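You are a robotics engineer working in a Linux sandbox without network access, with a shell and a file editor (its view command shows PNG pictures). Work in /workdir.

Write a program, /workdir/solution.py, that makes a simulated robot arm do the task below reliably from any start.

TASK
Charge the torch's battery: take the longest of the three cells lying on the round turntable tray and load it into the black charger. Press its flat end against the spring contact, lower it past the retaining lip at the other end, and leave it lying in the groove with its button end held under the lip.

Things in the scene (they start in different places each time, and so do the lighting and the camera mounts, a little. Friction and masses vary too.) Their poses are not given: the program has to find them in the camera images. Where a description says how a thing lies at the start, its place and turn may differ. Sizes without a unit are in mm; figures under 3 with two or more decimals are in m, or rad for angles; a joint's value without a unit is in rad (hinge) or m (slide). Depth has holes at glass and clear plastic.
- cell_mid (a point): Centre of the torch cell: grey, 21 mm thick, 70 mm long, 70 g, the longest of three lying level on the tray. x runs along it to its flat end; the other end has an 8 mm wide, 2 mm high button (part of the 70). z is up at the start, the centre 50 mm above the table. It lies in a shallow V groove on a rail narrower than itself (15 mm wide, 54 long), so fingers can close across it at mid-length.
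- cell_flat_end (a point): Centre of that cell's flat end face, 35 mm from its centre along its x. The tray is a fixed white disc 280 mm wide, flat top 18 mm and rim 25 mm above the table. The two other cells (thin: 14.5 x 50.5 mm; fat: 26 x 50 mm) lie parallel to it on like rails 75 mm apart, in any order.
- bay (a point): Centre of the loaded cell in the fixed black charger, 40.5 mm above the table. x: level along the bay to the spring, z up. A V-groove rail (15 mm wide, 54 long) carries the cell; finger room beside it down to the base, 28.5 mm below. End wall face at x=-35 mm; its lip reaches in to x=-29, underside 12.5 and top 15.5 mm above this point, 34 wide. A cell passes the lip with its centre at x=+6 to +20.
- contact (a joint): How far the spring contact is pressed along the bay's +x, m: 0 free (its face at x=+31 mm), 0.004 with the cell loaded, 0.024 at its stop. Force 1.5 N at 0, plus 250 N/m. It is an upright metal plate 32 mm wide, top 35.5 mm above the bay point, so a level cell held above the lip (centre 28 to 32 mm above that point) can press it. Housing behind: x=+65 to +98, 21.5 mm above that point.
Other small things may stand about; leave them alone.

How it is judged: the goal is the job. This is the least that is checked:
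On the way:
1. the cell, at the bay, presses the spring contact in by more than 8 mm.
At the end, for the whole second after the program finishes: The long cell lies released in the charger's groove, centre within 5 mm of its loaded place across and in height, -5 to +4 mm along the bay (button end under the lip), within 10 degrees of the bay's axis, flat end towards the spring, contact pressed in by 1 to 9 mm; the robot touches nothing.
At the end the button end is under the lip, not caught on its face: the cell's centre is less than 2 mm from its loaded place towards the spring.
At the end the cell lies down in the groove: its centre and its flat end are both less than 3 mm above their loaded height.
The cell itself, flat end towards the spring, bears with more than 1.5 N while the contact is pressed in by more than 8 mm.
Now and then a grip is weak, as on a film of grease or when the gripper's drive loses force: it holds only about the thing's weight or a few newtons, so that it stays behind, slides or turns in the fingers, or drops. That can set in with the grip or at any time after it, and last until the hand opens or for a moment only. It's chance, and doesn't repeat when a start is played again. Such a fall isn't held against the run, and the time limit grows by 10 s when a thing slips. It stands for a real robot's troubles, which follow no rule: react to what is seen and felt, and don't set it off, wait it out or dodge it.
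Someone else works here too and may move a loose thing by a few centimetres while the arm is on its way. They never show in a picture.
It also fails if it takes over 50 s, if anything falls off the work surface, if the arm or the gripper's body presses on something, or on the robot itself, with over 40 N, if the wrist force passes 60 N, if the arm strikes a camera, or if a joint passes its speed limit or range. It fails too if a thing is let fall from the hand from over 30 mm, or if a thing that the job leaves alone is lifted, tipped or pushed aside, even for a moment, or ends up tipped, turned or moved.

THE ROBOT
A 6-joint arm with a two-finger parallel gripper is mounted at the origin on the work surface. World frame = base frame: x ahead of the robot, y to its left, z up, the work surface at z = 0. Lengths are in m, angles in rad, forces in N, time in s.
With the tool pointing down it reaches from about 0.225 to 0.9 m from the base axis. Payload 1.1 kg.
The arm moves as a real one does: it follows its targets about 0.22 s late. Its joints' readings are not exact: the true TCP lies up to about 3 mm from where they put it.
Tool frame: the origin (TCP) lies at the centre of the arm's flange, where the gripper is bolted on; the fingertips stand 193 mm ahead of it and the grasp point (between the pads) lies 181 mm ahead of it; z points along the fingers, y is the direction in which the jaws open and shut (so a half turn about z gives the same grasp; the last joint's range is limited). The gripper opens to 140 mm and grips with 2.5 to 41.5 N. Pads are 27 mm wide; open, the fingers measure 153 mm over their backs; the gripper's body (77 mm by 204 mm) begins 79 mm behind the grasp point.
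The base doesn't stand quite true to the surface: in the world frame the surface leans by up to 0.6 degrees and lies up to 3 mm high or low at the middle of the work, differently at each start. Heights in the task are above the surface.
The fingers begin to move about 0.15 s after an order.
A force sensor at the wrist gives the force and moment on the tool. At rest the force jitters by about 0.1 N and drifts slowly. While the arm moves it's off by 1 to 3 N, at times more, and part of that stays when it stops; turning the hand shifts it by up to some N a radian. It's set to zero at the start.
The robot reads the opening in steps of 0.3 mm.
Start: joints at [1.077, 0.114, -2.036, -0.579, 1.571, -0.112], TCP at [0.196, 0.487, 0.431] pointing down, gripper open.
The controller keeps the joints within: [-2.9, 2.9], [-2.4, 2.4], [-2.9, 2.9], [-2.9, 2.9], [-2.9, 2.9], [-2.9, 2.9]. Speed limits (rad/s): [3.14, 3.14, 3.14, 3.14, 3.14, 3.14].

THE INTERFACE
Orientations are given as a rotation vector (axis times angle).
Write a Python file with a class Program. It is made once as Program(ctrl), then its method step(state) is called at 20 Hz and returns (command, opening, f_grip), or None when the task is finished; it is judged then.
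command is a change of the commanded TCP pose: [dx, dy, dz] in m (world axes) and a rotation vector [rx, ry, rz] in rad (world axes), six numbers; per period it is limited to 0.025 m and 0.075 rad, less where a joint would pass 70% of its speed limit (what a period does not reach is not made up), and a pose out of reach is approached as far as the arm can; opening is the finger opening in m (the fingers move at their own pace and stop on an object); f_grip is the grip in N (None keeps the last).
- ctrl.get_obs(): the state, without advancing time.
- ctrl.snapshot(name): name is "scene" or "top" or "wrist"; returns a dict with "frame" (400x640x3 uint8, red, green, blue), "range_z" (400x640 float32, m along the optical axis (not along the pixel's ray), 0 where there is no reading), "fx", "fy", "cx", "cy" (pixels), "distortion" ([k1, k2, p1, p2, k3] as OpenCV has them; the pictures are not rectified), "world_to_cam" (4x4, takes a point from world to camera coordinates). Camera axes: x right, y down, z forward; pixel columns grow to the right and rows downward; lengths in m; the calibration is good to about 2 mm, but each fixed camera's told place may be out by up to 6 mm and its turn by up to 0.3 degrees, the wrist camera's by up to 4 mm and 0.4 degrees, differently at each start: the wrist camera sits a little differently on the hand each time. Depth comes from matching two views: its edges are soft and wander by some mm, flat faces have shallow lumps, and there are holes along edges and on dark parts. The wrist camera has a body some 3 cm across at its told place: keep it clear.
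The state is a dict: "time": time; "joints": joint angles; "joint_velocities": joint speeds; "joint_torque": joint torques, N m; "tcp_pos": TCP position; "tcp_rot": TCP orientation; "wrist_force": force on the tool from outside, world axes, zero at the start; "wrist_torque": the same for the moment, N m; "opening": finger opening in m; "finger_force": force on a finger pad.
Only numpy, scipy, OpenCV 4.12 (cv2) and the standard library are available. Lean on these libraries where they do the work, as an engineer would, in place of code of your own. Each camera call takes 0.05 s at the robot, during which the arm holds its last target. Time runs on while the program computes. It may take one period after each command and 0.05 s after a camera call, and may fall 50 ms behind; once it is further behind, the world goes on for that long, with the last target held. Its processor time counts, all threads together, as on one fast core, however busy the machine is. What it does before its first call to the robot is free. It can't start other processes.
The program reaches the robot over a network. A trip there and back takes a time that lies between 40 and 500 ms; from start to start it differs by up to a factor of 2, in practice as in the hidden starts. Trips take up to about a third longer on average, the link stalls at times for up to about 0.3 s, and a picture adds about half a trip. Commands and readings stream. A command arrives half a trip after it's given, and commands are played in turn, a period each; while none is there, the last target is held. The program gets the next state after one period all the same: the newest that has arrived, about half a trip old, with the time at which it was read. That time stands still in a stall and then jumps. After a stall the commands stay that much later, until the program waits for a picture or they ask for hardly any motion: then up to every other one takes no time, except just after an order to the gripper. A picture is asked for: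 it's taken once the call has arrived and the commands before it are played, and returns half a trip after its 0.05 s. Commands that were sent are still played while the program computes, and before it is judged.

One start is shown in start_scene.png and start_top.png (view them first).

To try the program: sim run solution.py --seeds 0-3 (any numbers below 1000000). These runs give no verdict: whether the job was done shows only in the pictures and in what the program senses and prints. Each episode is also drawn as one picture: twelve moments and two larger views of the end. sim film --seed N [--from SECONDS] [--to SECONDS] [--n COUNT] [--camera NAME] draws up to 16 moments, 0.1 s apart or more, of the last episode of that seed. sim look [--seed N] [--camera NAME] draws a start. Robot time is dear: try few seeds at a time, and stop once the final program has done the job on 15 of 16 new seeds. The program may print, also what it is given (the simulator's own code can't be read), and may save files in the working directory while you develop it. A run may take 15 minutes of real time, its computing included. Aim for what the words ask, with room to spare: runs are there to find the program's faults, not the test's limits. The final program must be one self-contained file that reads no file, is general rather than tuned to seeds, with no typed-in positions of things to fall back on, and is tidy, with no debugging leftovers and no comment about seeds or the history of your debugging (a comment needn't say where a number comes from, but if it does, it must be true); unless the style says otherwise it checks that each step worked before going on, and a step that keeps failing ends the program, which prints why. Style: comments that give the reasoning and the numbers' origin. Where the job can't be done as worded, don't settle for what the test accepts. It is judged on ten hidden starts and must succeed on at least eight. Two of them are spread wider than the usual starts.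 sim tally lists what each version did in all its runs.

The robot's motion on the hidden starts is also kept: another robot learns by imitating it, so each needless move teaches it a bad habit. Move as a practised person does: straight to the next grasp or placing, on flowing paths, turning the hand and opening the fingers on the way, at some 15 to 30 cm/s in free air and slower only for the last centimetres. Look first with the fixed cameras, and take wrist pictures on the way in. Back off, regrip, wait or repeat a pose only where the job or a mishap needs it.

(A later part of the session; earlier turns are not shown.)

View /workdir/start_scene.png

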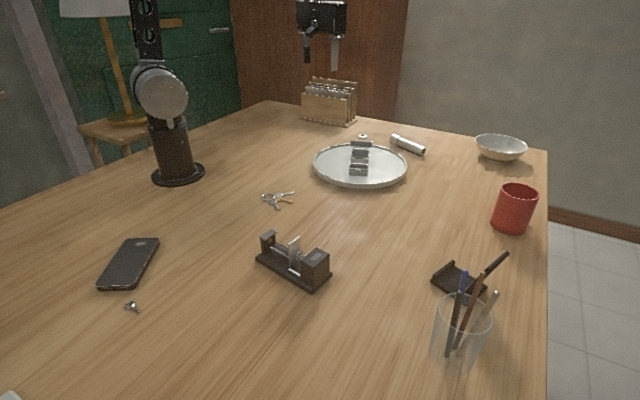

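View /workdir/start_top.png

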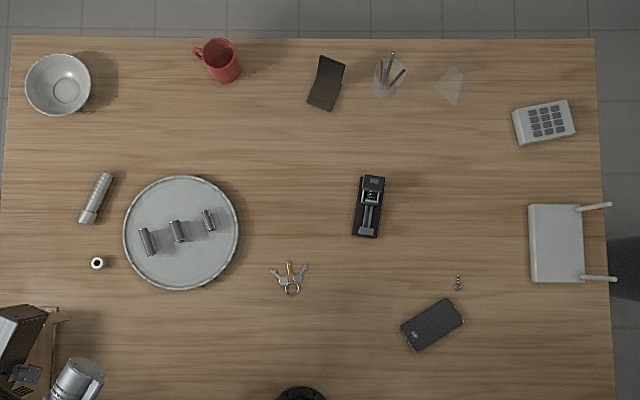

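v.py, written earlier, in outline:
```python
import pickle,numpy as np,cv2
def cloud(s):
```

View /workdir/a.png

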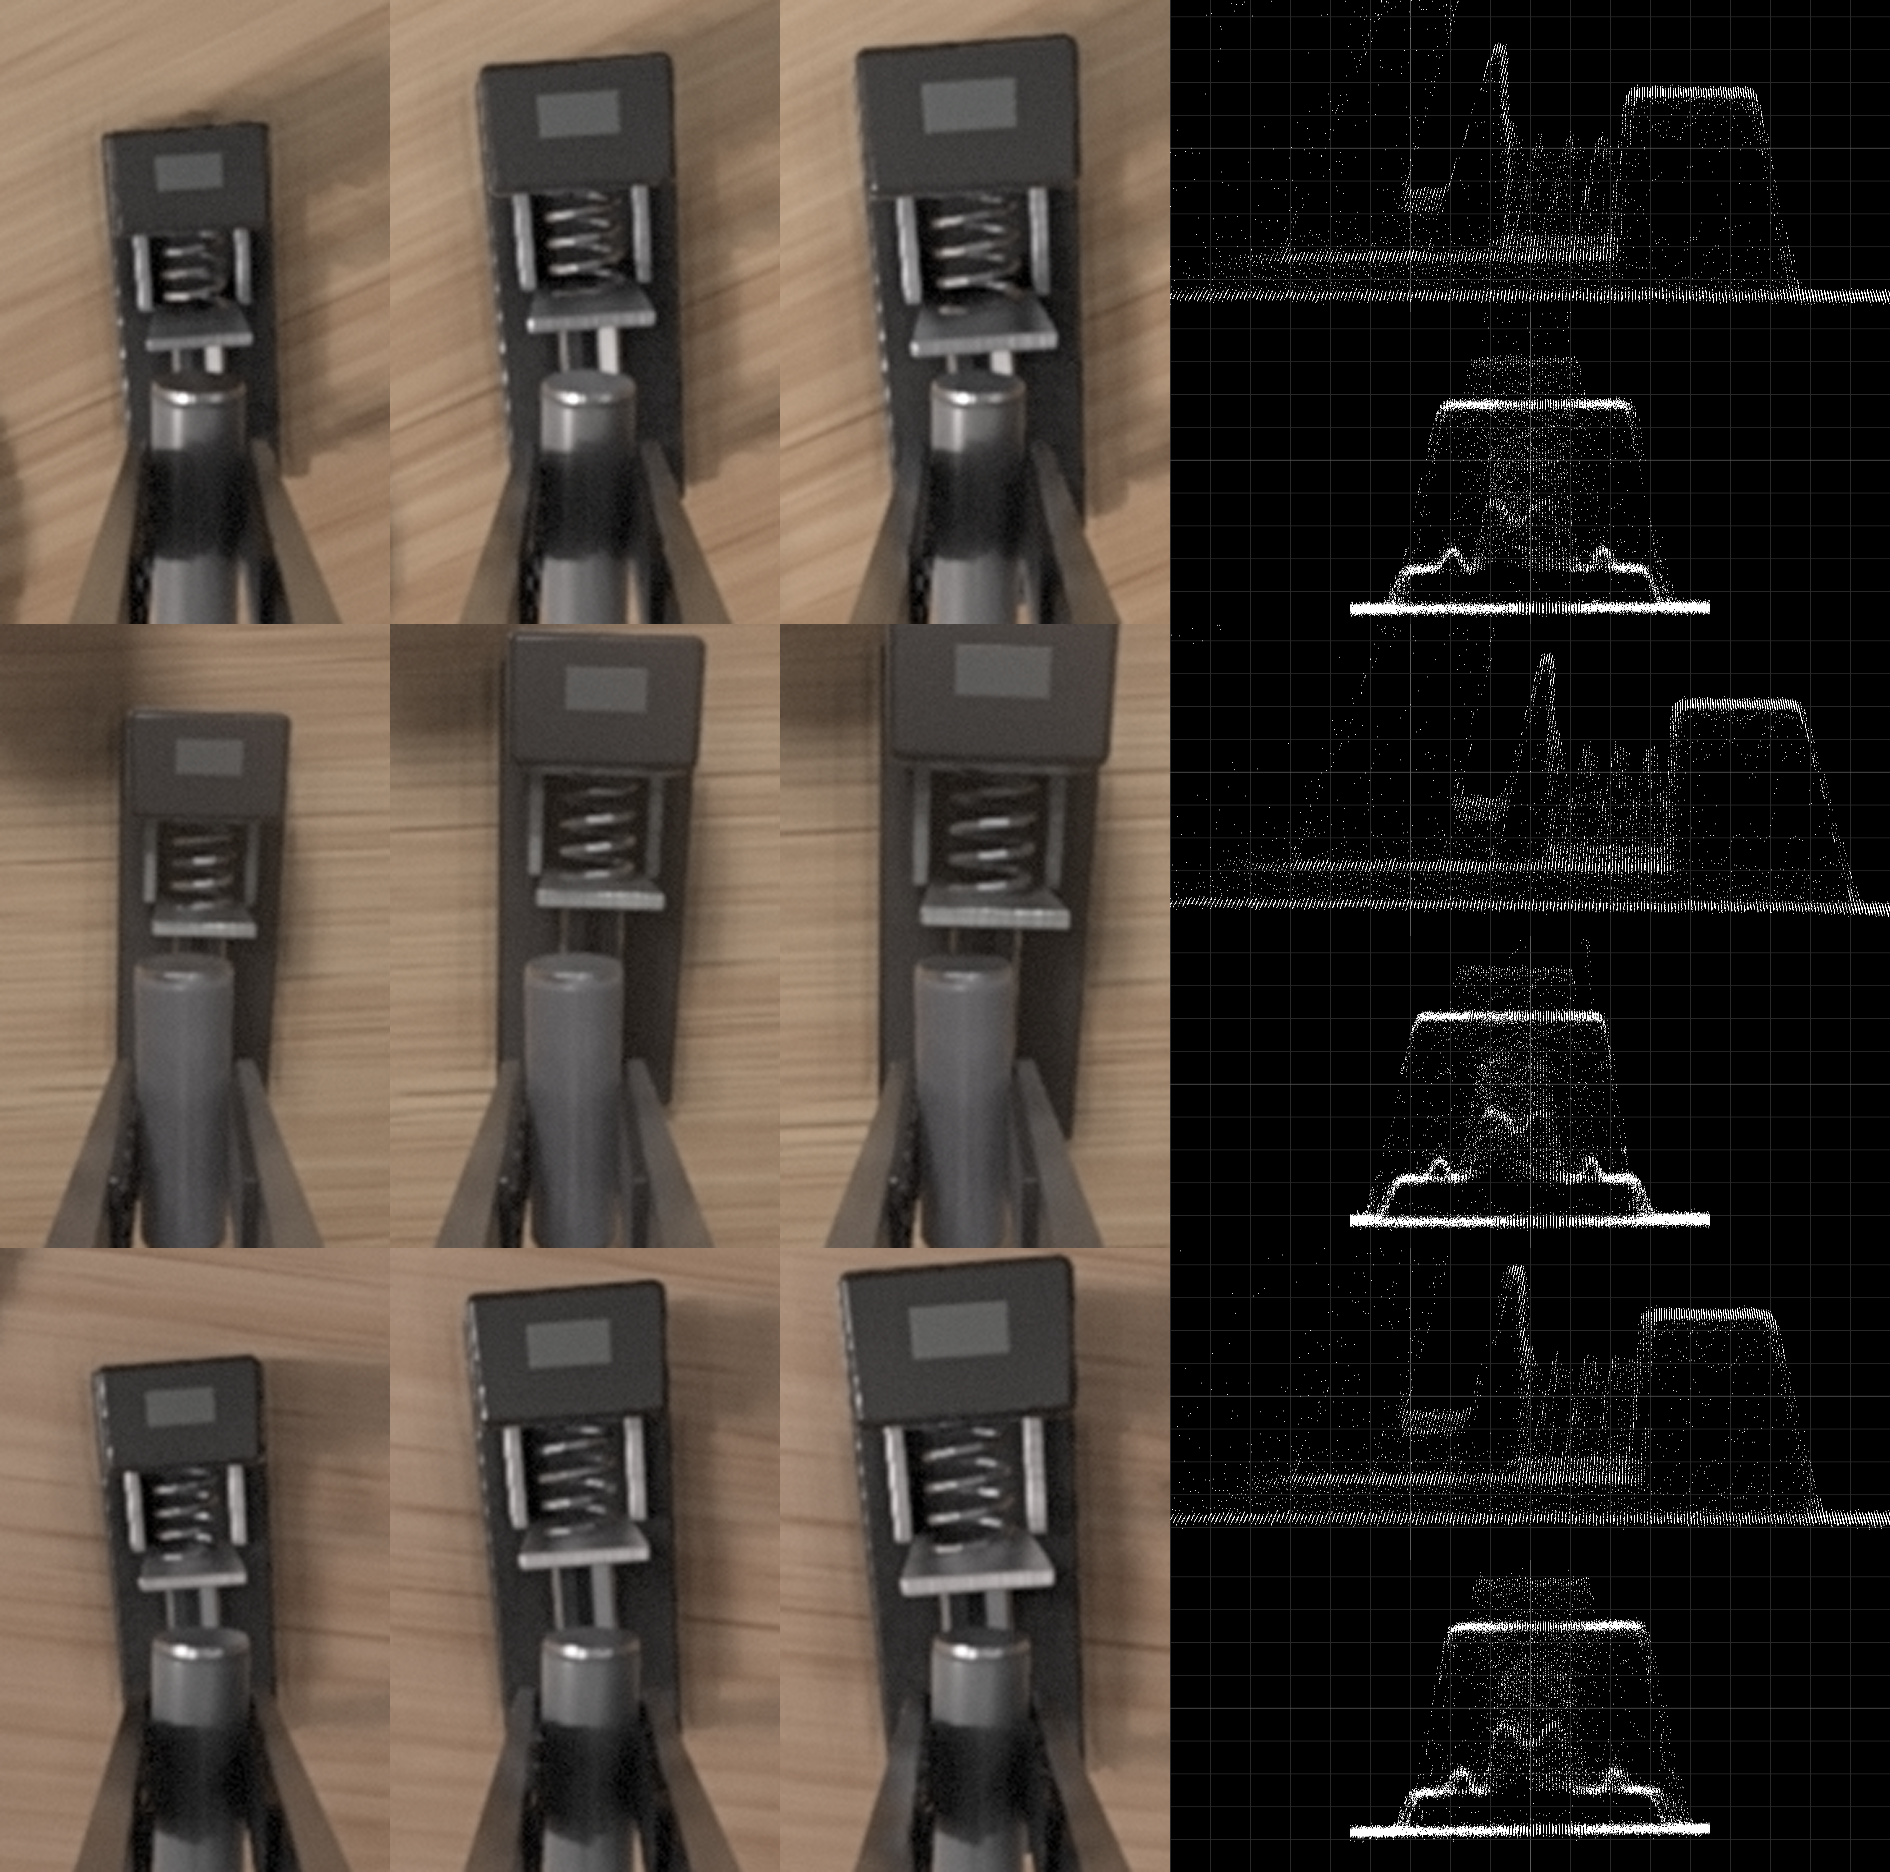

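```bash
cd /workdir; python3 - <<'E'
s=open('probe2.py').read()
s=s[:s.index("        s.op=.06")].replace("data/q","data/r")
s+='''        s.op=.06; c=np.array(c)
        yield from s.mv([*c,.2],y+1.5)
        y+=np.pi; a=-a
        for tag,dx,z in (('a',0,.13),('b',0,.10),('c',.03,.10),('d',.06,.10),('e',-.04,.10),('f',0,.07)):
            yield from s.mv([*(c+a*dx),z],y); yield from s.wait(5); s.pic(tag)
'''
open('probe3.py','w').write(s)
E
sim run probe3.py --seeds 1,11,18 || sim run probe3.py --seeds 1-2
cat > v7.py <<'E'
from v import *
import glob
rows=[]
for f in sorted(glob.glob('data/r*.pkl')):
    log,pics,o=pickle.load(open(f,'rb')); r=[]
    for t,s,st,n in pics[3:]:
        p=s['world_to_cam']@[*o['cell'][0],.05,1]; u=int(p[0]/p[2]*s['fx']+s['cx']); v=int(p[1]/p[2]*s['fy']+s['cy'])
        r.append(cv2.resize(s['frame'][v-65:v+55,u-30:u+30,::-1],None,fx=5,fy=5,interpolation=cv2.INTER_CUBIC))
    rows.append(np.hstack(r))
cv2.imwrite('a.png',np.vstack(rows))
E
python3 v7.py
```

View /workdir/a.png

```text
seed 1: ran (13.47 s, 0.07 s of it while the program computed)
  peaks (forces smoothed over 0.04 s; joint_speed as a share of its limit): {'wrist_N': 7.57, 'joint_speed': 0.3}
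seed 11: ran (12.21 s, 0.09 s of it while the program computed)
  peaks (forces smoothed over 0.04 s; joint_speed as a share of its limit): {'wrist_N': 1.02, 'joint_speed': 0.31}
seed 18: ran (13.66 s, 0.1 s of it while the program computed)
  peaks (forces smoothed over 0.04 s; joint_speed as a share of its limit): {'wrist_N': 1.04, 'joint_speed': 0.31}
seed 1 drawn, picture: /workdir/pics/film_10_1.png
seed 11 drawn, picture: /workdir/pics/film_10_11.png
seed 18 drawn, picture: /workdir/pics/film_10_18.png
3 run
Traceback (most recent call last):
  File "/workdir/v7.py", line 8, in <module>
    r.append(cv2.resize(s['frame'][v-65:v+55,u-30:u+30,::-1],None,fx=5,fy=5,interpolation=cv2.INTER_CUBIC))
             ~~~~~~~~~~^^^^^^^^^^^^^^^^^^^^^^^^^^^^^^^^^^^^^^^^^^^^^^^^^^^^^^^^^^^^^^^^^^^^^^^^^^^^^^^^^^^
cv2.error: OpenCV(4.12.0) /io/opencv/modules/imgproc/src/resize.cpp:4208: error: (-215:Assertion failed) !ssize.empty() in function 'resize'
```

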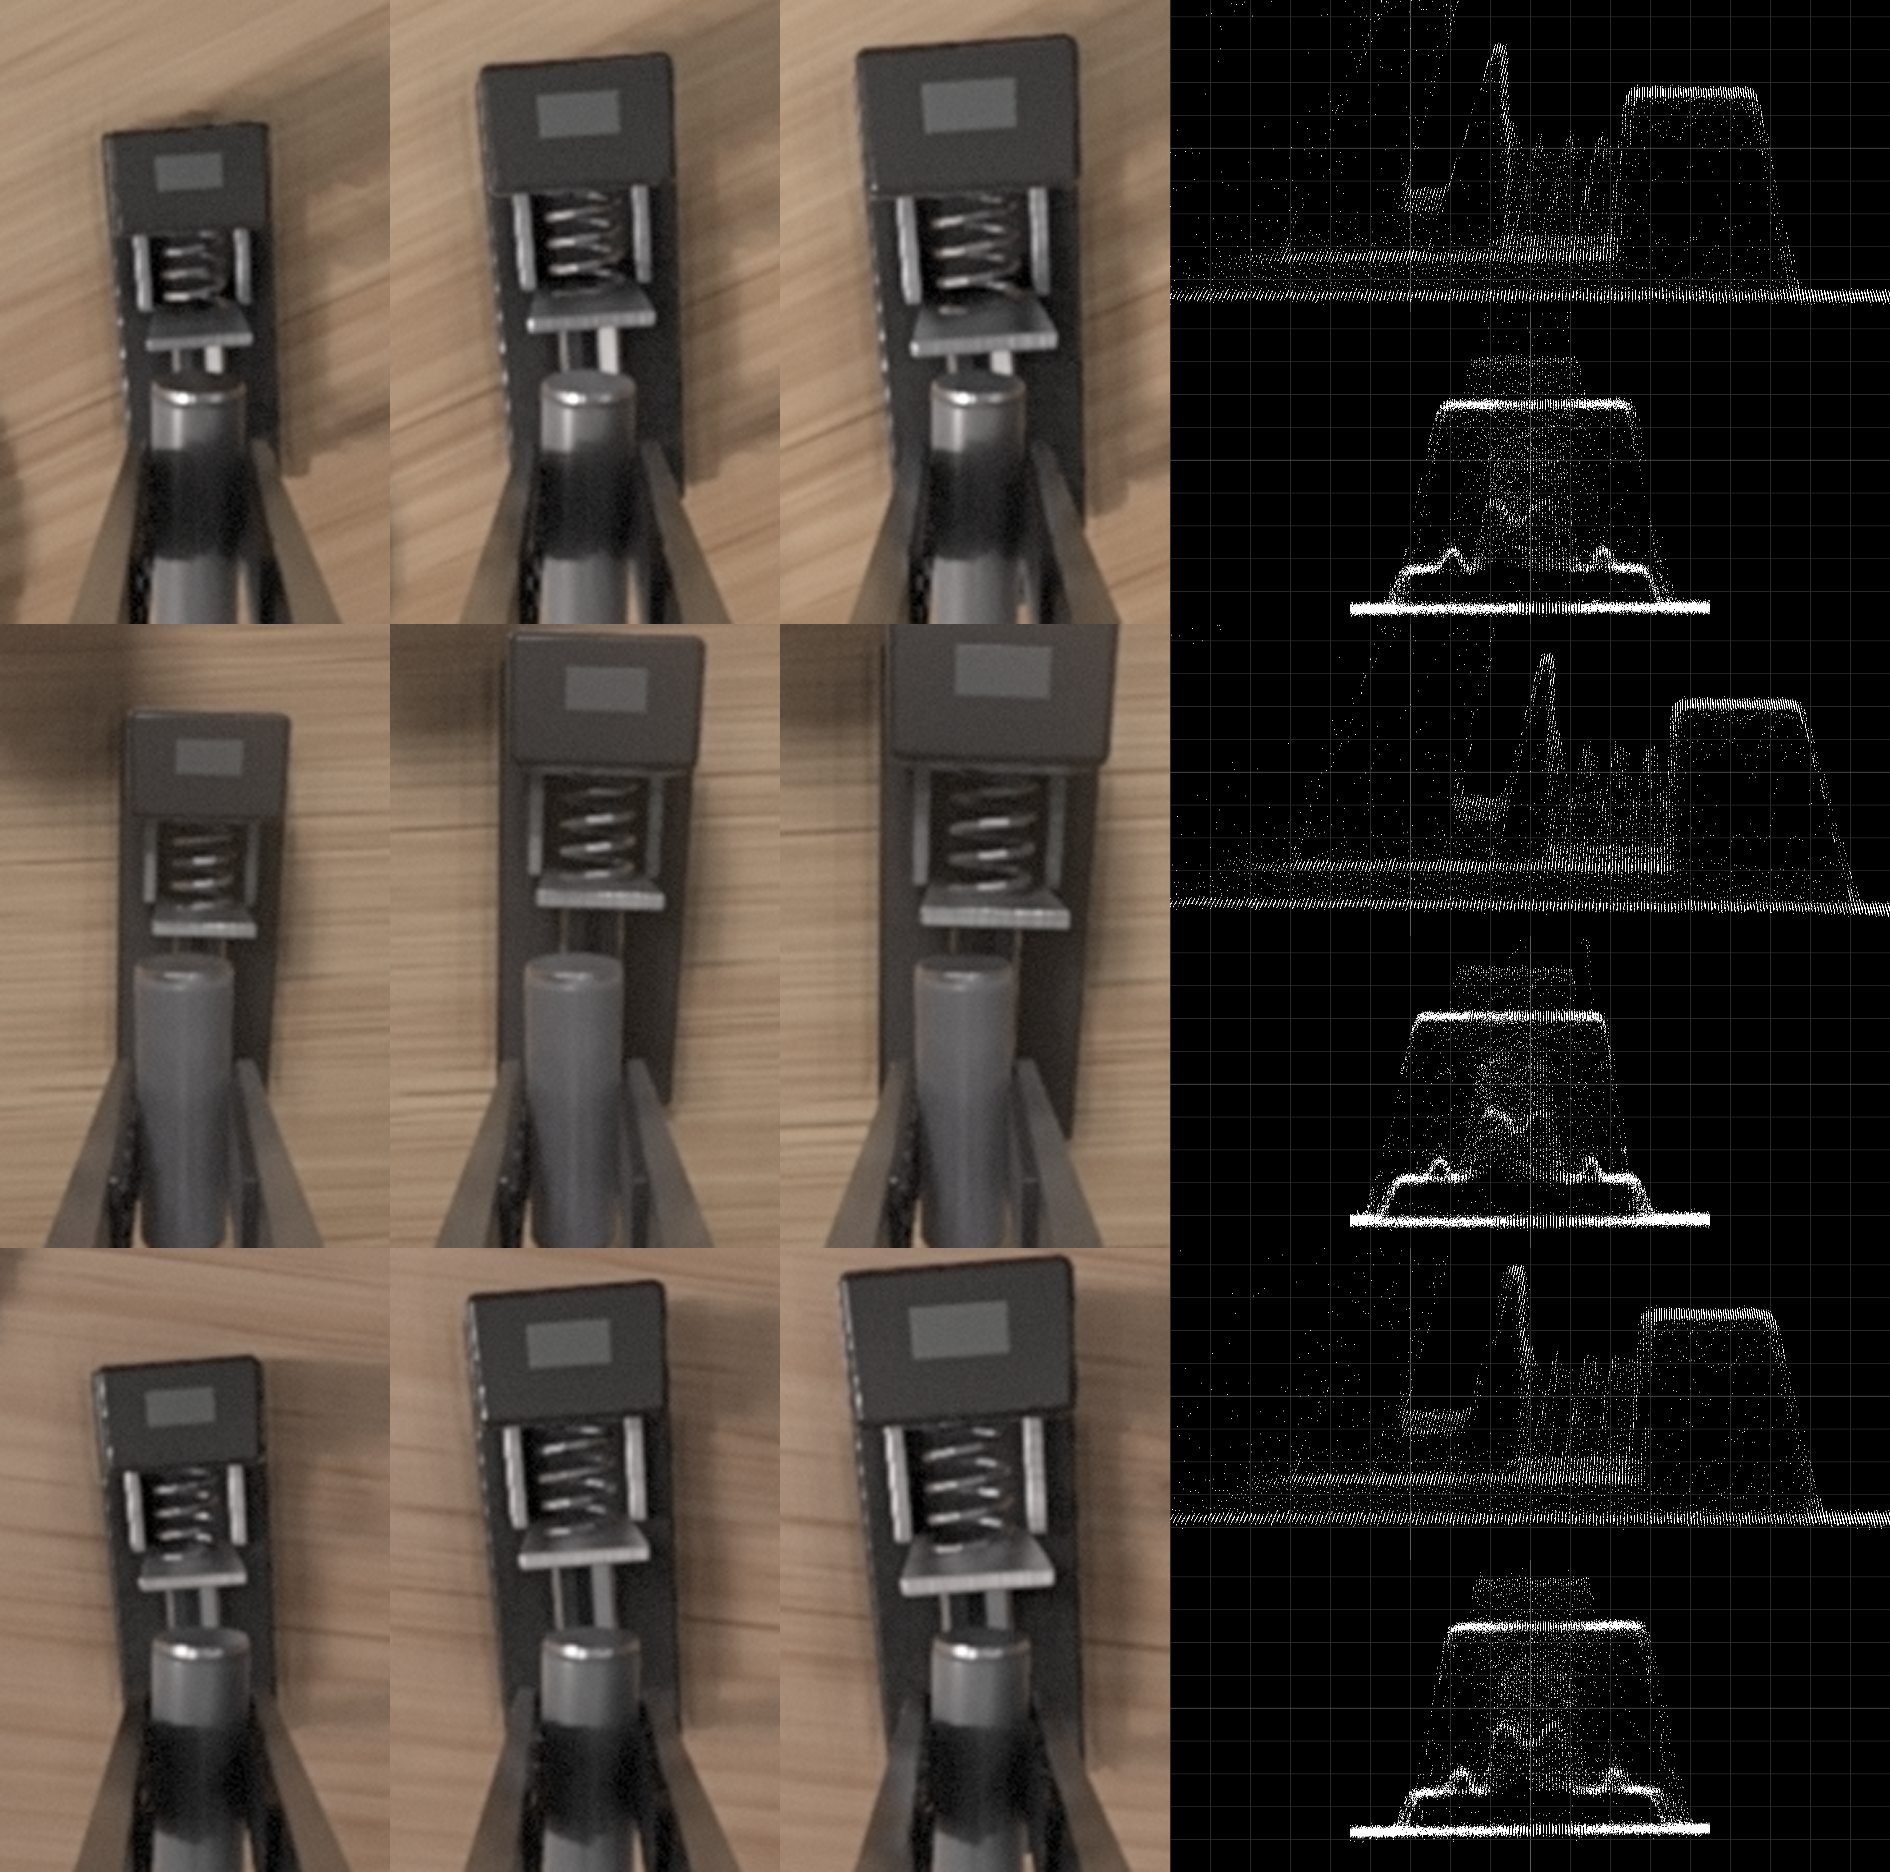

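```bash
cd /workdir; cat > v7.py <<'E'
from v import *
import glob
rows=[]
for f in sorted(glob.glob('data/r*.pkl')):
    log,pics,o=pickle.load(open(f,'rb')); r=[]; print(o['cell'])
    for t,s,st,n in pics[3:]:
        p=s['world_to_cam']@[*o['cell'][0],.05,1]; u=int(p[0]/p[2]*s['fx']+s['cx']); v=int(p[1]/p[2]*s['fy']+s['cy'])
        print(f,t,u,v,st['joints'].round(2),st['tcp_pos'].round(3),log[n-1][1].round(3))
        r.append(cv2.resize(cv2.getRectSubPix(s['frame'][...,::-1].copy(),(61,121),(u,v-5)),None,fx=5,fy=5,interpolation=cv2.INTER_CUBIC))
    rows.append(np.hstack(r))
cv2.imwrite('a.png',np.vstack(rows))
E
python3 v7.py
```

View /workdir/a.png

```text
(array([ 0.55833069, -0.11931963]), array([0.94974714, 0.31301816]))
data/r0.pkl a 90 191 [ 0.16  0.46 -1.97 -0.85  1.42 -2.9 ] [0.581 0.149 0.31 ] [ 0.558 -0.119  0.311]
data/r0.pkl b 59 200 [ 0.16  0.52 -1.98 -0.92  1.42 -2.9 ] [0.581 0.15  0.281] [ 0.558 -0.119  0.281]
data/r0.pkl c 74 228 [ 0.16  0.47 -2.07 -0.97  1.42 -2.9 ] [0.552 0.143 0.28 ] [ 0.53  -0.129  0.281]
data/r0.pkl d 92 258 [ 0.16  0.43 -2.15 -1.01  1.42 -2.9 ] [0.524 0.136 0.28 ] [ 0.501 -0.138  0.281]
data/r0.pkl e 31 163 [ 0.18  0.58 -1.87 -0.86  1.42 -2.87] [0.616 0.166 0.28 ] [ 0.596 -0.107  0.281]
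data/r0.pkl f 17 209 [ 0.18  0.58 -1.99 -0.99  1.42 -2.88] [0.581 0.156 0.252] [ 0.558 -0.119  0.251]
(array([0.48762335, 0.04267481]), array([ 0.51967926, -0.85436144]))
data/r1.pkl a 323 212 [-0.03  0.27 -2.27 -0.97  1.57 -2.15] [0.488 0.043 0.311] [0.488 0.043 0.311]
data/r1.pkl b 324 223 [-0.03  0.35 -2.29 -1.07  1.57 -2.15] [0.488 0.043 0.282] [0.488 0.043 0.281]
data/r1.pkl c 323 257 [ 0.02  0.33 -2.32 -1.09  1.57 -2.1 ] [0.473 0.068 0.281] [0.472 0.068 0.281]
data/r1.pkl d 323 290 [ 0.08  0.32 -2.35 -1.1   1.57 -2.04] [0.457 0.093 0.281] [0.456 0.094 0.281]
data/r1.pkl e 324 176 [-0.1   0.38 -2.24 -1.05  1.57 -2.21] [0.507 0.01  0.281] [0.508 0.009 0.281]
data/r1.pkl f 324 234 [-0.04  0.43 -2.3  -1.17  1.57 -2.15] [0.489 0.041 0.252] [0.488 0.043 0.251]
(array([ 0.57739175, -0.16236407]), array([ 0.83743557, -0.54653606]))
data/r2.pkl a 315 213 [-0.36  0.46 -1.96 -0.85  1.57 -2.9 ] [ 0.581 -0.153  0.312] [ 0.577 -0.162  0.311]
data/r2.pkl b 312 227 [-0.35  0.51 -1.98 -0.92  1.57 -2.9 ] [ 0.581 -0.152  0.282] [ 0.577 -0.162  0.281]
data/r2.pkl c 312 259 [-0.34  0.47 -2.06 -0.96  1.57 -2.89] [ 0.557 -0.136  0.282] [ 0.552 -0.146  0.281]
data/r2.pkl d 313 292 [-0.33  0.43 -2.14 -1.    1.57 -2.88] [ 0.532 -0.12   0.282] [ 0.527 -0.13   0.281]
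data/r2.pkl e 304 180 [-0.36  0.57 -1.87 -0.87  1.56 -2.9 ] [ 0.615 -0.168  0.281] [ 0.611 -0.184  0.281]
data/r2.pkl f 305 238 [-0.35  0.58 -1.99 -0.99  1.56 -2.89] [ 0.584 -0.149  0.253] [ 0.577 -0.162  0.251]
```

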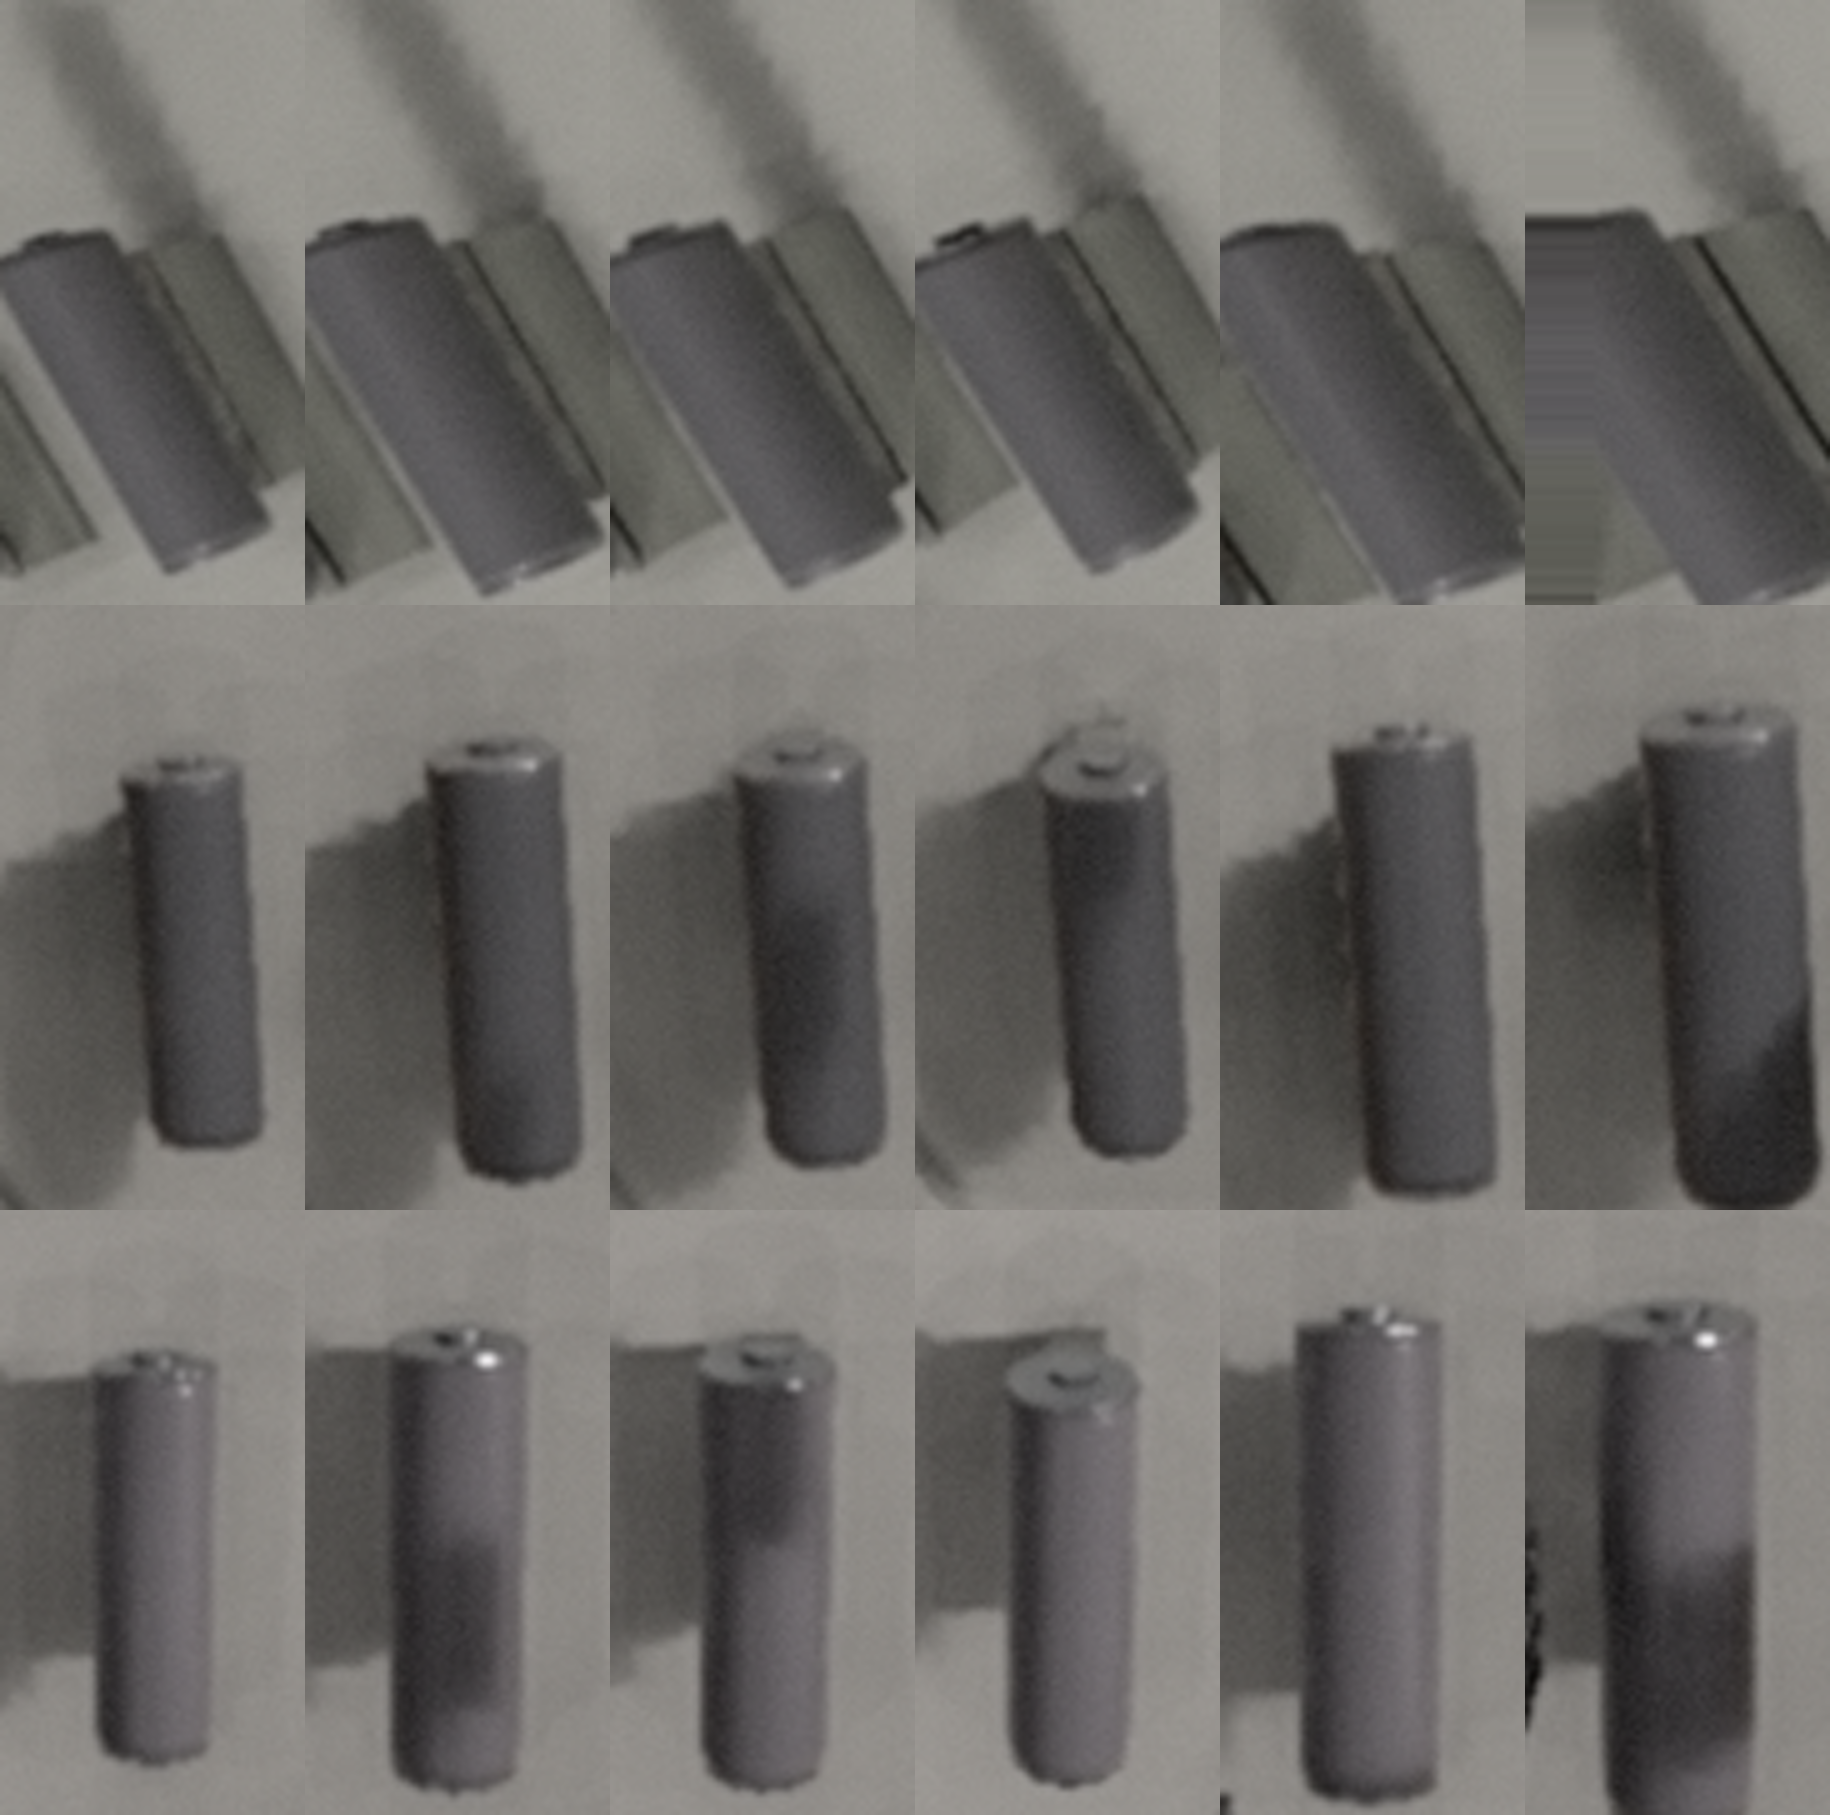

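```bash
cd /workdir; cat > perc.py <<'E'
import cv2
import numpy as np
from scipy import ndimage
from scipy.optimize import least_squares
from scipy.spatial.transform import Rotation

MM = 1e-3
CELL_R = 10.5 * MM
CELL_HALF = 35 * MM
BUTTON = 2 * MM
TRAY_R = 140 * MM
TRAY_FLOOR = 18 * MM
CELL_Z = 50 * MM
BAY_Z = 40.5 * MM
HOUSING_Z = 21.5 * MM
# Boxes of the charger in the bay frame, mm: x from, x to, half width, top.
CHARGER = dict(base=(-50, 104, 31, -28.5), rail=(-27, 27, 7.5, -9), lip=(-43, -29, 17, 15.5),
               spring=(34, 65, 10, 0), plate=(31, 34, 16, 35.5), housing=(65, 98, 24, 21.5))


def frame(pose):
    matrix = np.eye(4)
    matrix[:3, :3] = Rotation.from_euler("ZY", pose[3:]).as_matrix()
    matrix[:3, 3] = pose[:3]
    return matrix


def pose_of(matrix):
    x = matrix[:3, 0]
    return np.r_[matrix[:3, 3], np.arctan2(x[1], x[0]), -np.arcsin(np.clip(x[2], -1, 1))]


def outof(matrix, points):
    return points @ matrix[:3, :3].T + matrix[:3, 3]


def into(matrix, points):
    return (points - matrix[:3, 3]) @ matrix[:3, :3]


def wrap(angle):
    return (angle + np.pi) % (2 * np.pi) - np.pi


class View:
    def __init__(self, shot, camera=None):
        self.K = np.array([[shot["fx"], 0, shot["cx"]], [0, shot["fy"], shot["cy"]], [0, 0, 1]])
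        self.camera = np.linalg.inv(shot["world_to_cam"]) if camera is None else camera
        rows, cols = shot["range_z"].shape
        maps = cv2.initUndistortRectifyMap(self.K, np.asarray(shot["distortion"]), None, self.K,
                                           (cols, rows), cv2.CV_32FC1)
        self.grey = cv2.remap(cv2.cvtColor(shot["frame"], cv2.COLOR_RGB2GRAY).astype(np.float32),
                              *maps, cv2.INTER_LINEAR)
        self.depth = cv2.remap(shot["range_z"], *maps, cv2.INTER_NEAREST)
        self.valid = self.depth > 0
        u = ((np.arange(cols) - shot["cx"]) / shot["fx"]).astype(np.float32)
        v = ((np.arange(rows) - shot["cy"]) / shot["fy"]).astype(np.float32)
        local = cv2.merge([self.depth * u, self.depth * v[:, None], self.depth])
        self.cloud = cv2.transform(local, self.camera[:3])

    def project(self, points):
        local = into(self.camera, points)
        return local[..., :2] / local[..., 2:] * self.K[0, 0] + self.K[:2, 2], local[..., 2]

    def sample(self, image, pixels, order=1):
        return ndimage.map_coordinates(image, [pixels[..., 1], pixels[..., 0]], order=order, cval=np.nan)

    def window(self, centre, radius):
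        (u, v), depth = self.project(centre)
        size = radius / max(depth, radius) * self.K[0, 0]
        return np.s_[max(int(v - size), 0):max(int(v + size), 0), max(int(u - size), 0):max(int(u + size), 0)]

    def points(self, window=np.s_[:, :]):
        return self.cloud[window][self.valid[window]]


def fit_table(points, guess):
    rows = np.c_[points[:, :2], np.ones(len(points))]
    plane = np.array(guess, float)
    offsets = points[:, 2] - rows @ plane
    plane[2] += np.median(offsets[np.abs(offsets) < 25 * MM])
    for band in (10 * MM, 6 * MM, 4 * MM, 3 * MM):
        near = np.abs(points[:, 2] - rows @ plane) < band
        plane = np.linalg.lstsq(rows[near], points[near, 2], rcond=None)[0]
    return plane


def height(plane, points):
    return points[..., 2] - points[..., :2] @ plane[:2] - plane[2]


def bar(points):
    spread, axes = np.linalg.eigh(np.cov(points[:, :2].T))
    yaw = np.arctan2(axes[1, 1], axes[0, 1])
    return points.mean(0), wrap(2 * yaw) / 2, np.sqrt(12 * spread[1]), np.sqrt(12 * max(spread[0], 0))


def blobs(mask, least):
    count, labels, stats, _ = cv2.connectedComponentsWithStats(mask.astype(np.uint8))
    return [labels == i for i in range(1, count) if stats[i, cv2.CC_STAT_AREA] >= least]


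class Survey:
    STEP = 3 * MM
    REACH = 1.0

    def __init__(self, view):
        self.view = view
        self.plane = fit_table(view.points(np.s_[::4, ::4]), (0, 0, 0))
        self.shift = np.zeros(3)
        points = view.points()
        size = int(2 * self.REACH / self.STEP) + 1
        self.heights = np.full((size, size), np.nan, np.float32)
        self.grey = self.heights.copy()
        index = self.index(points)
        self.heights[index] = height(self.plane, points)
        self.grey[index] = view.grey[view.valid]

    def index(self, points):
        cells = np.clip(np.rint((points[..., :2] + self.REACH) / self.STEP), 0, len(self.heights) - 1).astype(int)
        return cells[..., 0], cells[..., 1]

    def place(self, xy, above):
        return np.r_[xy, self.plane @ np.r_[xy, 1] + above]

    def find_tray(self):
        raised = ((self.heights > TRAY_FLOOR / 2) & (self.heights < 80 * MM)).astype(np.uint8)
        raised = cv2.morphologyEx(raised, cv2.MORPH_CLOSE, np.ones((5, 5), np.uint8))
        _, radius, _, (j, i) = cv2.minMaxLoc(cv2.distanceTransform(raised, cv2.DIST_L2, 5))
        if abs(radius * self.STEP - TRAY_R) < 25 * MM:
            return self.place(np.array([i, j]) * self.STEP - self.REACH, TRAY_FLOOR)

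    def find_long_cell(self, tray):
        window = self.view.window(tray, TRAY_R)
        cloud = self.view.cloud[window]
        mask = (self.view.valid[window] & (height(self.plane, cloud) > CELL_Z - CELL_R)
                & (np.linalg.norm(cloud[..., :2] - tray[:2], axis=-1) < TRAY_R - 10 * MM))
        bars = [bar(cloud[blob]) for blob in blobs(mask, 40)]
        if bars:
            centre, yaw, length, _ = max(bars, key=lambda found: found[2])
            if length > 58 * MM:
                return np.r_[self.place(centre[:2], CELL_Z), yaw, 0]

    def find_charger(self, tray):
        x, y = np.meshgrid(np.arange(-62, 117, 3.0), np.arange(-42, 43, 3.0), indexing="ij")
        model = np.zeros_like(x)
        for start, end, half, top in CHARGER.values():
            model[(x >= start) & (x < end) & (np.abs(y) <= half)] = BAY_Z + top * MM
        inside = (ndimage.minimum_filter(model, 3) > 0)[::2, ::2].ravel()
        model = ndimage.gaussian_filter(model, 1)[::2, ::2].ravel()
        housing = np.mean(CHARGER["housing"][:2])
        spots = (x - housing + 1j * y)[::2, ::2].ravel() * MM
        dark = 0.7 * np.median(self.grey[np.abs(self.heights) < 4 * MM])

        def best(centres, yaws):
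            z = centres[:, None, None] + np.exp(1j * yaws)[:, None] * spots
            index = self.index(np.stack([z.real, z.imag], -1))
            misfit = np.minimum(np.abs(self.heights[index] - model) / (15 * MM), 1)
            cost = np.nan_to_num(misfit, nan=0.35).mean(-1) + 0.3 * (self.grey[index][..., inside] > dark).mean(-1)
            i, j = np.unravel_index(cost.argmin(), cost.shape)
            return cost[i, j], centres[i], yaws[j]

        def square(half, step):
            line = np.arange(-half, half + 1, step) * MM
            return (line[:, None] + 1j * line).ravel()

        level = np.abs(self.heights - BAY_Z - HOUSING_Z) < 10 * MM
        _, _, stats, centres = cv2.connectedComponentsWithStats(level.astype(np.uint8))
        centres = (centres[1:][stats[1:, cv2.CC_STAT_AREA] > 25] * self.STEP - self.REACH) @ [1j, 1]
        centres = centres[np.abs(centres - tray[:2] @ [1, 1j]) > TRAY_R]
        if not len(centres):
            return None
        tries = sorted((best(np.array([c]), np.radians(np.arange(-180, 180, 6))) for c in centres), key=lambda t: t[0])
        tries = [best(c + square(8, 4), yaw + np.radians(np.arange(-9, 10, 3))) for _, c, yaw in tries[:3]]
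        self.dbg = [round(t[0], 2) for t in tries]
        _, centre, yaw = min(tries, key=lambda t: t[0])
        cost, centre, yaw = best(centre + square(2, 1), yaw + np.radians(np.arange(-3, 4)))
        if cost < 0.42:
            bay = centre - housing * MM * np.exp(1j * yaw)
            return np.r_[self.place(np.array([bay.real, bay.imag]), BAY_Z), wrap(yaw), 0]


def find_cell(view, near, radius, shortest=58 * MM):
    window = view.window(near, radius)
    valid = view.valid[window]
    if valid.sum() < 100:
        return None
    weight = cv2.GaussianBlur(valid.astype(np.float32), (0, 0), 1.2)
    smooth = cv2.GaussianBlur(view.cloud[window] * valid[..., None], (0, 0), 1.2) / np.maximum(weight, 1e-3)[..., None]
    normal = np.cross(cv2.Sobel(smooth, -1, 0, 1, scale=1 / 8), cv2.Sobel(smooth, -1, 1, 0, scale=1 / 8))
    area = np.sqrt(np.einsum("ijk,ijk->ij", normal, normal)) + 1e-12
    footprint = (view.depth[window] / view.K[0, 0]) ** 2
    use = valid & (weight > 0.6) & (area < 2 * footprint) & (normal[..., 2] > 0.2 * area)
    points, area = view.cloud[window][use], area[use]
    votes = smooth[use] - CELL_R * normal[use] / area[:, None]
    step = 1.5 * MM
    size = int(2 * radius / step)
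    index = np.floor((votes[:, :2] - near[:2] + radius) / step).astype(int)
    keep = (index >= 0).all(1) & (index < size).all(1)
    points, votes, index = points[keep], votes[keep], index[keep] @ [size, 1]
    density = np.bincount(index, area[keep], size * size).reshape(size, size) / step ** 2
    dense = (cv2.GaussianBlur(density, (0, 0), 0.8) > 2.2).astype(np.uint8)
    dense = cv2.morphologyEx(dense, cv2.MORPH_CLOSE, np.ones((3, 3), np.uint8))
    view.dbg = density
    lines = [votes[blob.ravel()[index]] for blob in blobs(dense, 25)]
    for line in sorted(lines, key=lambda line: np.linalg.norm(line.mean(0) - near))[:12]:
        _, _, along, across = cv2.fitLine(line, cv2.DIST_HUBER, 1 * MM, 0.001, 0.01).reshape(2, 3), 0, 0, 0
        axis, centre = cv2.fitLine(line, cv2.DIST_HUBER, 1 * MM, 0.001, 0.01).reshape(2, 3).astype(float)
        cell = fit_cell(view, points, np.r_[centre, np.arctan2(axis[1], axis[0]), -np.arcsin(axis[2])], shortest)
        if cell is not None:
            return cell


def fit_cell(view, points, pose, shortest):
    start = frame(pose)
    local = into(start, points)
    local = local[(np.abs(local[:, 0]) < 70 * MM) & (np.abs(np.hypot(local[:, 1], local[:, 2]) - CELL_R) < 3 * MM)]
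    core = local[(np.abs(local[:, 0]) < 25 * MM) & (local[:, 2] > 5 * MM)]
    if len(core) < 100:
        return None
    x, y, z = core[::max(len(core) // 500, 1)].T / MM

    def radial(p, x, y, z):
        return np.hypot(y - p[0] - p[1] * x, z - p[2] - p[3] * x)

    free = least_squares(lambda p: radial(p, x, y, z) - p[4], [0, 0, 0, 0, CELL_R / MM], loss="soft_l1", f_scale=0.3, max_nfev=10, x_scale="jac")
    fit = least_squares(lambda p: radial(p, x, y, z) - CELL_R / MM, free.x[:4] * [1, 1, 0, 1], loss="soft_l1", f_scale=0.3, max_nfev=10, x_scale="jac")
    p = fit.x
    axis = start @ frame(np.r_[0, p[0] * MM, p[2] * MM, np.arctan(p[1]), -np.arctan(p[3])])
    # walk along the crest
    s = np.arange(-80, 80.1, 0.25) * MM
    crest = outof(axis, np.stack(np.broadcast_arrays(s[:, None], np.linspace(-3, 3, 5) * MM, CELL_R - 0.2 * MM), -1))
    pixels, depth = view.project(crest)
    seen = view.sample(view.depth, pixels, 0)
    on = (np.abs(seen - depth) < 2.5 * MM).sum(1) > ((seen > 0).sum(1)) / 2
    runs, count = ndimage.label(ndimage.binary_closing(on, np.ones(13)))
    if not count:
        return None
    ends = s[runs == np.bincount(runs)[1:].argmax() + 1][[0, -1]]
    length = ends[1] - ends[0]
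    view.log.append((round(free.x[4], 1), round(length / MM, 1), round(np.median(np.abs(fit.fun)), 2))) if hasattr(view, 'log') else 0
    if abs(free.x[4] * MM - CELL_R) > 2 * MM or not shortest < length < 76 * MM:
        return None
    return pose_of(axis @ frame(np.r_[ends.mean(), 0, 0, 0, 0]))
E
cat > t1.py <<'E'
from perc import *
import pickle,time,glob
np.set_printoptions(precision=1,suppress=True,linewidth=200)
U=np.array([1e3,1e3,1e3,57.3,57.3])
for f in sorted(glob.glob('data/[qr]?.pkl')):
    log,pics,o=pickle.load(open(f,'rb'))
    t0=time.process_time(); S=Survey(View(pics[0][1])); tray=S.find_tray(); c=S.find_long_cell(tray); t1=time.process_time(); b=S.find_charger(tray)
    print(f,tray*1e3,c*U,b*U,S.dbg,'%.3f %.3f'%(t1-t0,time.process_time()-t1))
    st=log[0][0]; T=np.eye(4);T[:3,:3]=Rotation.from_rotvec(st['tcp_rot']).as_matrix();T[:3,3]=st['tcp_pos']
    F=np.diag([1.,-1,-1,1]);F[2,3]=.181; X=np.linalg.inv(T@F)@np.linalg.inv(pics[2][1]['world_to_cam'])
    for t,s,st,n in pics[3:]:
        if t in('presst','presss'): continue
        t0=time.process_time(); v=View(s); v.log=[]; H=v.camera@np.linalg.inv(X)
        held=f[5]=='q' and t[0]!='c'
        r=find_cell(v,H[:3,3] if held else c[:3],.07)
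        if r is not None and held: r=pose_of(np.linalg.inv(H)@frame(r))
        print('  ',t,None if r is None else r*U,v.log,'%.3f'%(time.process_time()-t0))
E
python3 t1.py | sed 's/np.float64//g'
```

```text
data/q0.pkl [503.  104.   23.7] [548.3 161.   56.3 -39.7   0. ] [ 471.2 -151.6   44.2  -18.     0. ] [(0.34), (0.52)] 0.341 0.159
   c200 [542.4 162.8  51.5 -38.8  -0.2] [((10.4), (64.0), (0.47))] 0.169
   cmove [542.9 162.2  51.6 -38.9  -0.3] [((9.9), (64.0), (0.43))] 0.130
   c120 [543.6 162.9  51.5 -40.4   0.4] [((10.6), (65.2), (0.4))] 0.093
   c85 [543.7 163.   51.4 -40.4  -0. ] [((10.5), (65.5), (0.38))] 0.063
   c50 [543.4 163.   51.4 -39.8  -0.1] [((9.9), (66.0), (0.31))] 0.081
   closed [543.8 163.3  51.6 -38.9  -0.6] [((10.6), (66.0), (0.38))] 0.085
   lifted [-5.  -0.4 -4.9  0.7 -0.3] [((10.5), (65.2), (0.35))] 0.071
   bmove [-5.4 -0.5 -4.9  0.3  0.1] [((10.3), (66.0), (0.37))] 0.089
   b140 [-5.  -0.4 -4.8  0.4 -0.5] [((10.5), (65.5), (0.37))] 0.072
   b100 [-5.1 -0.4 -4.9  0.1 -0.5] [((10.4), (66.8), (0.35))] 0.051
   b70 [-5.1 -0.5 -4.9  0.3 -0.4] [((10.6), (65.5), (0.36))] 0.080
   press [-5.4 -0.3 -4.9 -0.  -0.1] [((10.3), (66.0), (0.36))] 0.071
data/q1.pkl [ 563.  -124.    18.1] [ 558.3 -119.3   50.2   18.2    0. ] [603.2 160.5  41.6  -1.    0. ] [(0.38), (0.48)] 0.153 0.118
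   c200 [ 565.4 -124.2   51.9   15.     0.1] [((9.5), (64.2), (0.46))] 0.129
   cmove [ 565.7 -123.9   51.8   14.7    0.4] [((9.3), (65.2), (0.48))] 0.095
   c120 [ 566.7 -124.1   51.7   15.5    0.2] [((9.7), (65.5), (0.39))] 0.069
   c85 [ 566.6 -124.    51.7   15.8    0.5] [((10.3), (64.0), (0.38))] 0.059
   c50 [ 566.9 -124.    51.5   15.4    0.1] [((10.4), (65.0), (0.38))] 0.056
   closed [ 565.4 -119.4   54.    17.2   -0.6] [((10.2), (65.8), (0.38))] 0.057
   lifted [ 6.   2.9  0.8 -0.4 -0.6] [((10.6), (65.8), (0.34))] 0.061
   bmove [ 6.   2.8  0.8 -0.4 -0.4] [((10.5), (65.5), (0.33))] 0.052
   b140 [ 5.6  3.   0.7 -0.1 -0.3] [((10.5), (65.0), (0.36))] 0.055
   b100 [ 5.6  2.9  0.7 -0.5 -0.5] [((10.5), (65.2), (0.38))] 0.053
   b70 [ 5.8  2.8  0.7 -0.7 -0.5] [((10.5), (65.2), (0.32))] 0.048
   press [ 5.5  2.9  0.7 -0.2 -0.6] [((10.3), (66.2), (0.36))] 0.050
data/q2.pkl [641.   74.   20.4] [691.2 127.8  52.7 -44.7   0. ] [ 480.4 -173.3   41.2    9.     0. ] [(0.37), (0.39), (0.51)] 0.119 0.219
   c200 [684.  128.6  55.8 -38.6   1. ] [((9.2), (63.8), (0.47))] 0.123
   cmove [683.9 128.1  55.8 -39.5   0.6] [((10.5), (65.2), (0.49))] 0.051
   c120 [683.6 127.6  55.7 -38.7   0.2] [((9.9), (63.8), (0.41))] 0.049
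   c85 [683.8 127.2  55.7 -39.8  -0. ] [((9.8), (65.8), (0.38))] 0.063
   c50 [683.6 127.2  55.7 -40.4   0.2] [((10.6), (65.2), (0.36))] 0.077
   closed [685.4 127.4  56.7 134.1  -2.7] [((10.3), (65.2), (0.35))] 0.085
   lifted [ -4.8  -0.9   4.2 179.8  -3.2] [((10.5), (64.8), (0.37))] 0.076
   bmove [-4.7 -0.8  4.2 -0.6  3.2] [((10.4), (64.5), (0.37))] 0.072
   b140 [-4.7 -1.   4.3 -0.4  3.1] [((10.8), (64.5), (0.36))] 0.076
   b100 [-4.7 -1.   4.3  0.1  3.3] [((10.4), (64.5), (0.35))] 0.060
   b70 [-5.  -0.9  4.3 -0.1  3.3] [((10.5), (65.2), (0.39))] 0.077
   press [-5.1 -1.   4.3 -0.6  2.9] [((10.9), (65.5), (0.4))] 0.071
data/r0.pkl [ 563.  -124.    18.1] [ 558.3 -119.3   50.2   18.2    0. ] [603.2 160.5  41.6  -1.    0. ] [(0.38), (0.48)] 0.111 0.146
   a None [] 0.125
   b [ 572.2 -128.2   51.2   14.4    0.2] [((10.5), (64.2), (0.58))] 0.099
   c None [((7.9), (65.2), (0.54))] 0.065
   d None [((14.6), (61.2), (0.6))] 0.048
   e None [((11.2), (48.2), (0.59))] 0.049
   f None [] 0.031
data/r1.pkl [548.   89.   11.8] [487.7  42.7  44.  -58.8   0. ] [ 586.9 -139.6   35.3  -18.     0. ] [(0.33), (0.54), (0.55)] 0.085 0.115
   a [496.4  43.2  47.8 125.3   0.1] [((10.3), (64.5), (0.39))] 0.128
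   b [495.4  43.7  47.7 125.2  -0.1] [((10.8), (64.8), (0.4))] 0.096
   c [496.1  43.9  47.4 126.8  -0.2] [((10.2), (65.5), (0.37))] 0.041
   d [496.1  44.5  47.4 126.4   0.5] [((10.7), (65.8), (0.35))] 0.037
   e [495.6  42.6  47.7 125.3   0.2] [((9.8), (65.2), (0.41))] 0.044
   f [495.5  43.3  47.4 126.6  -0.1] [((10.1), (65.2), (0.39))] 0.045
data/r2.pkl [ 533.  -223.     6.6] [ 577.6 -162.5   39.3  -33.     0. ] [640.1 323.9  32.5  -1.    0. ] [(0.39), (0.52)] 0.103 0.122
   a [ 577.7 -162.    55.2  -34.5   -0.5] [((10.5), (66.0), (0.36))] 0.162
   b [ 577.8 -162.6   55.3  -34.9   -0.2] [((10.7), (66.2), (0.37))] 0.076
   c [ 577.8 -162.    55.2  -34.8    0.1] [((9.1), (66.8), (0.4))] 0.053
   d [ 578.4 -162.2   55.2  -34.9   -0.3] [((9.7), (67.0), (0.34))] 0.048
   e [ 578.2 -163.5   55.4  -34.7   -0.9] [((10.0), (66.5), (0.39))] 0.055
   f [ 578.  -163.    55.5  -35.1   -0.1] [((9.3), (66.2), (0.38))] 0.056
```

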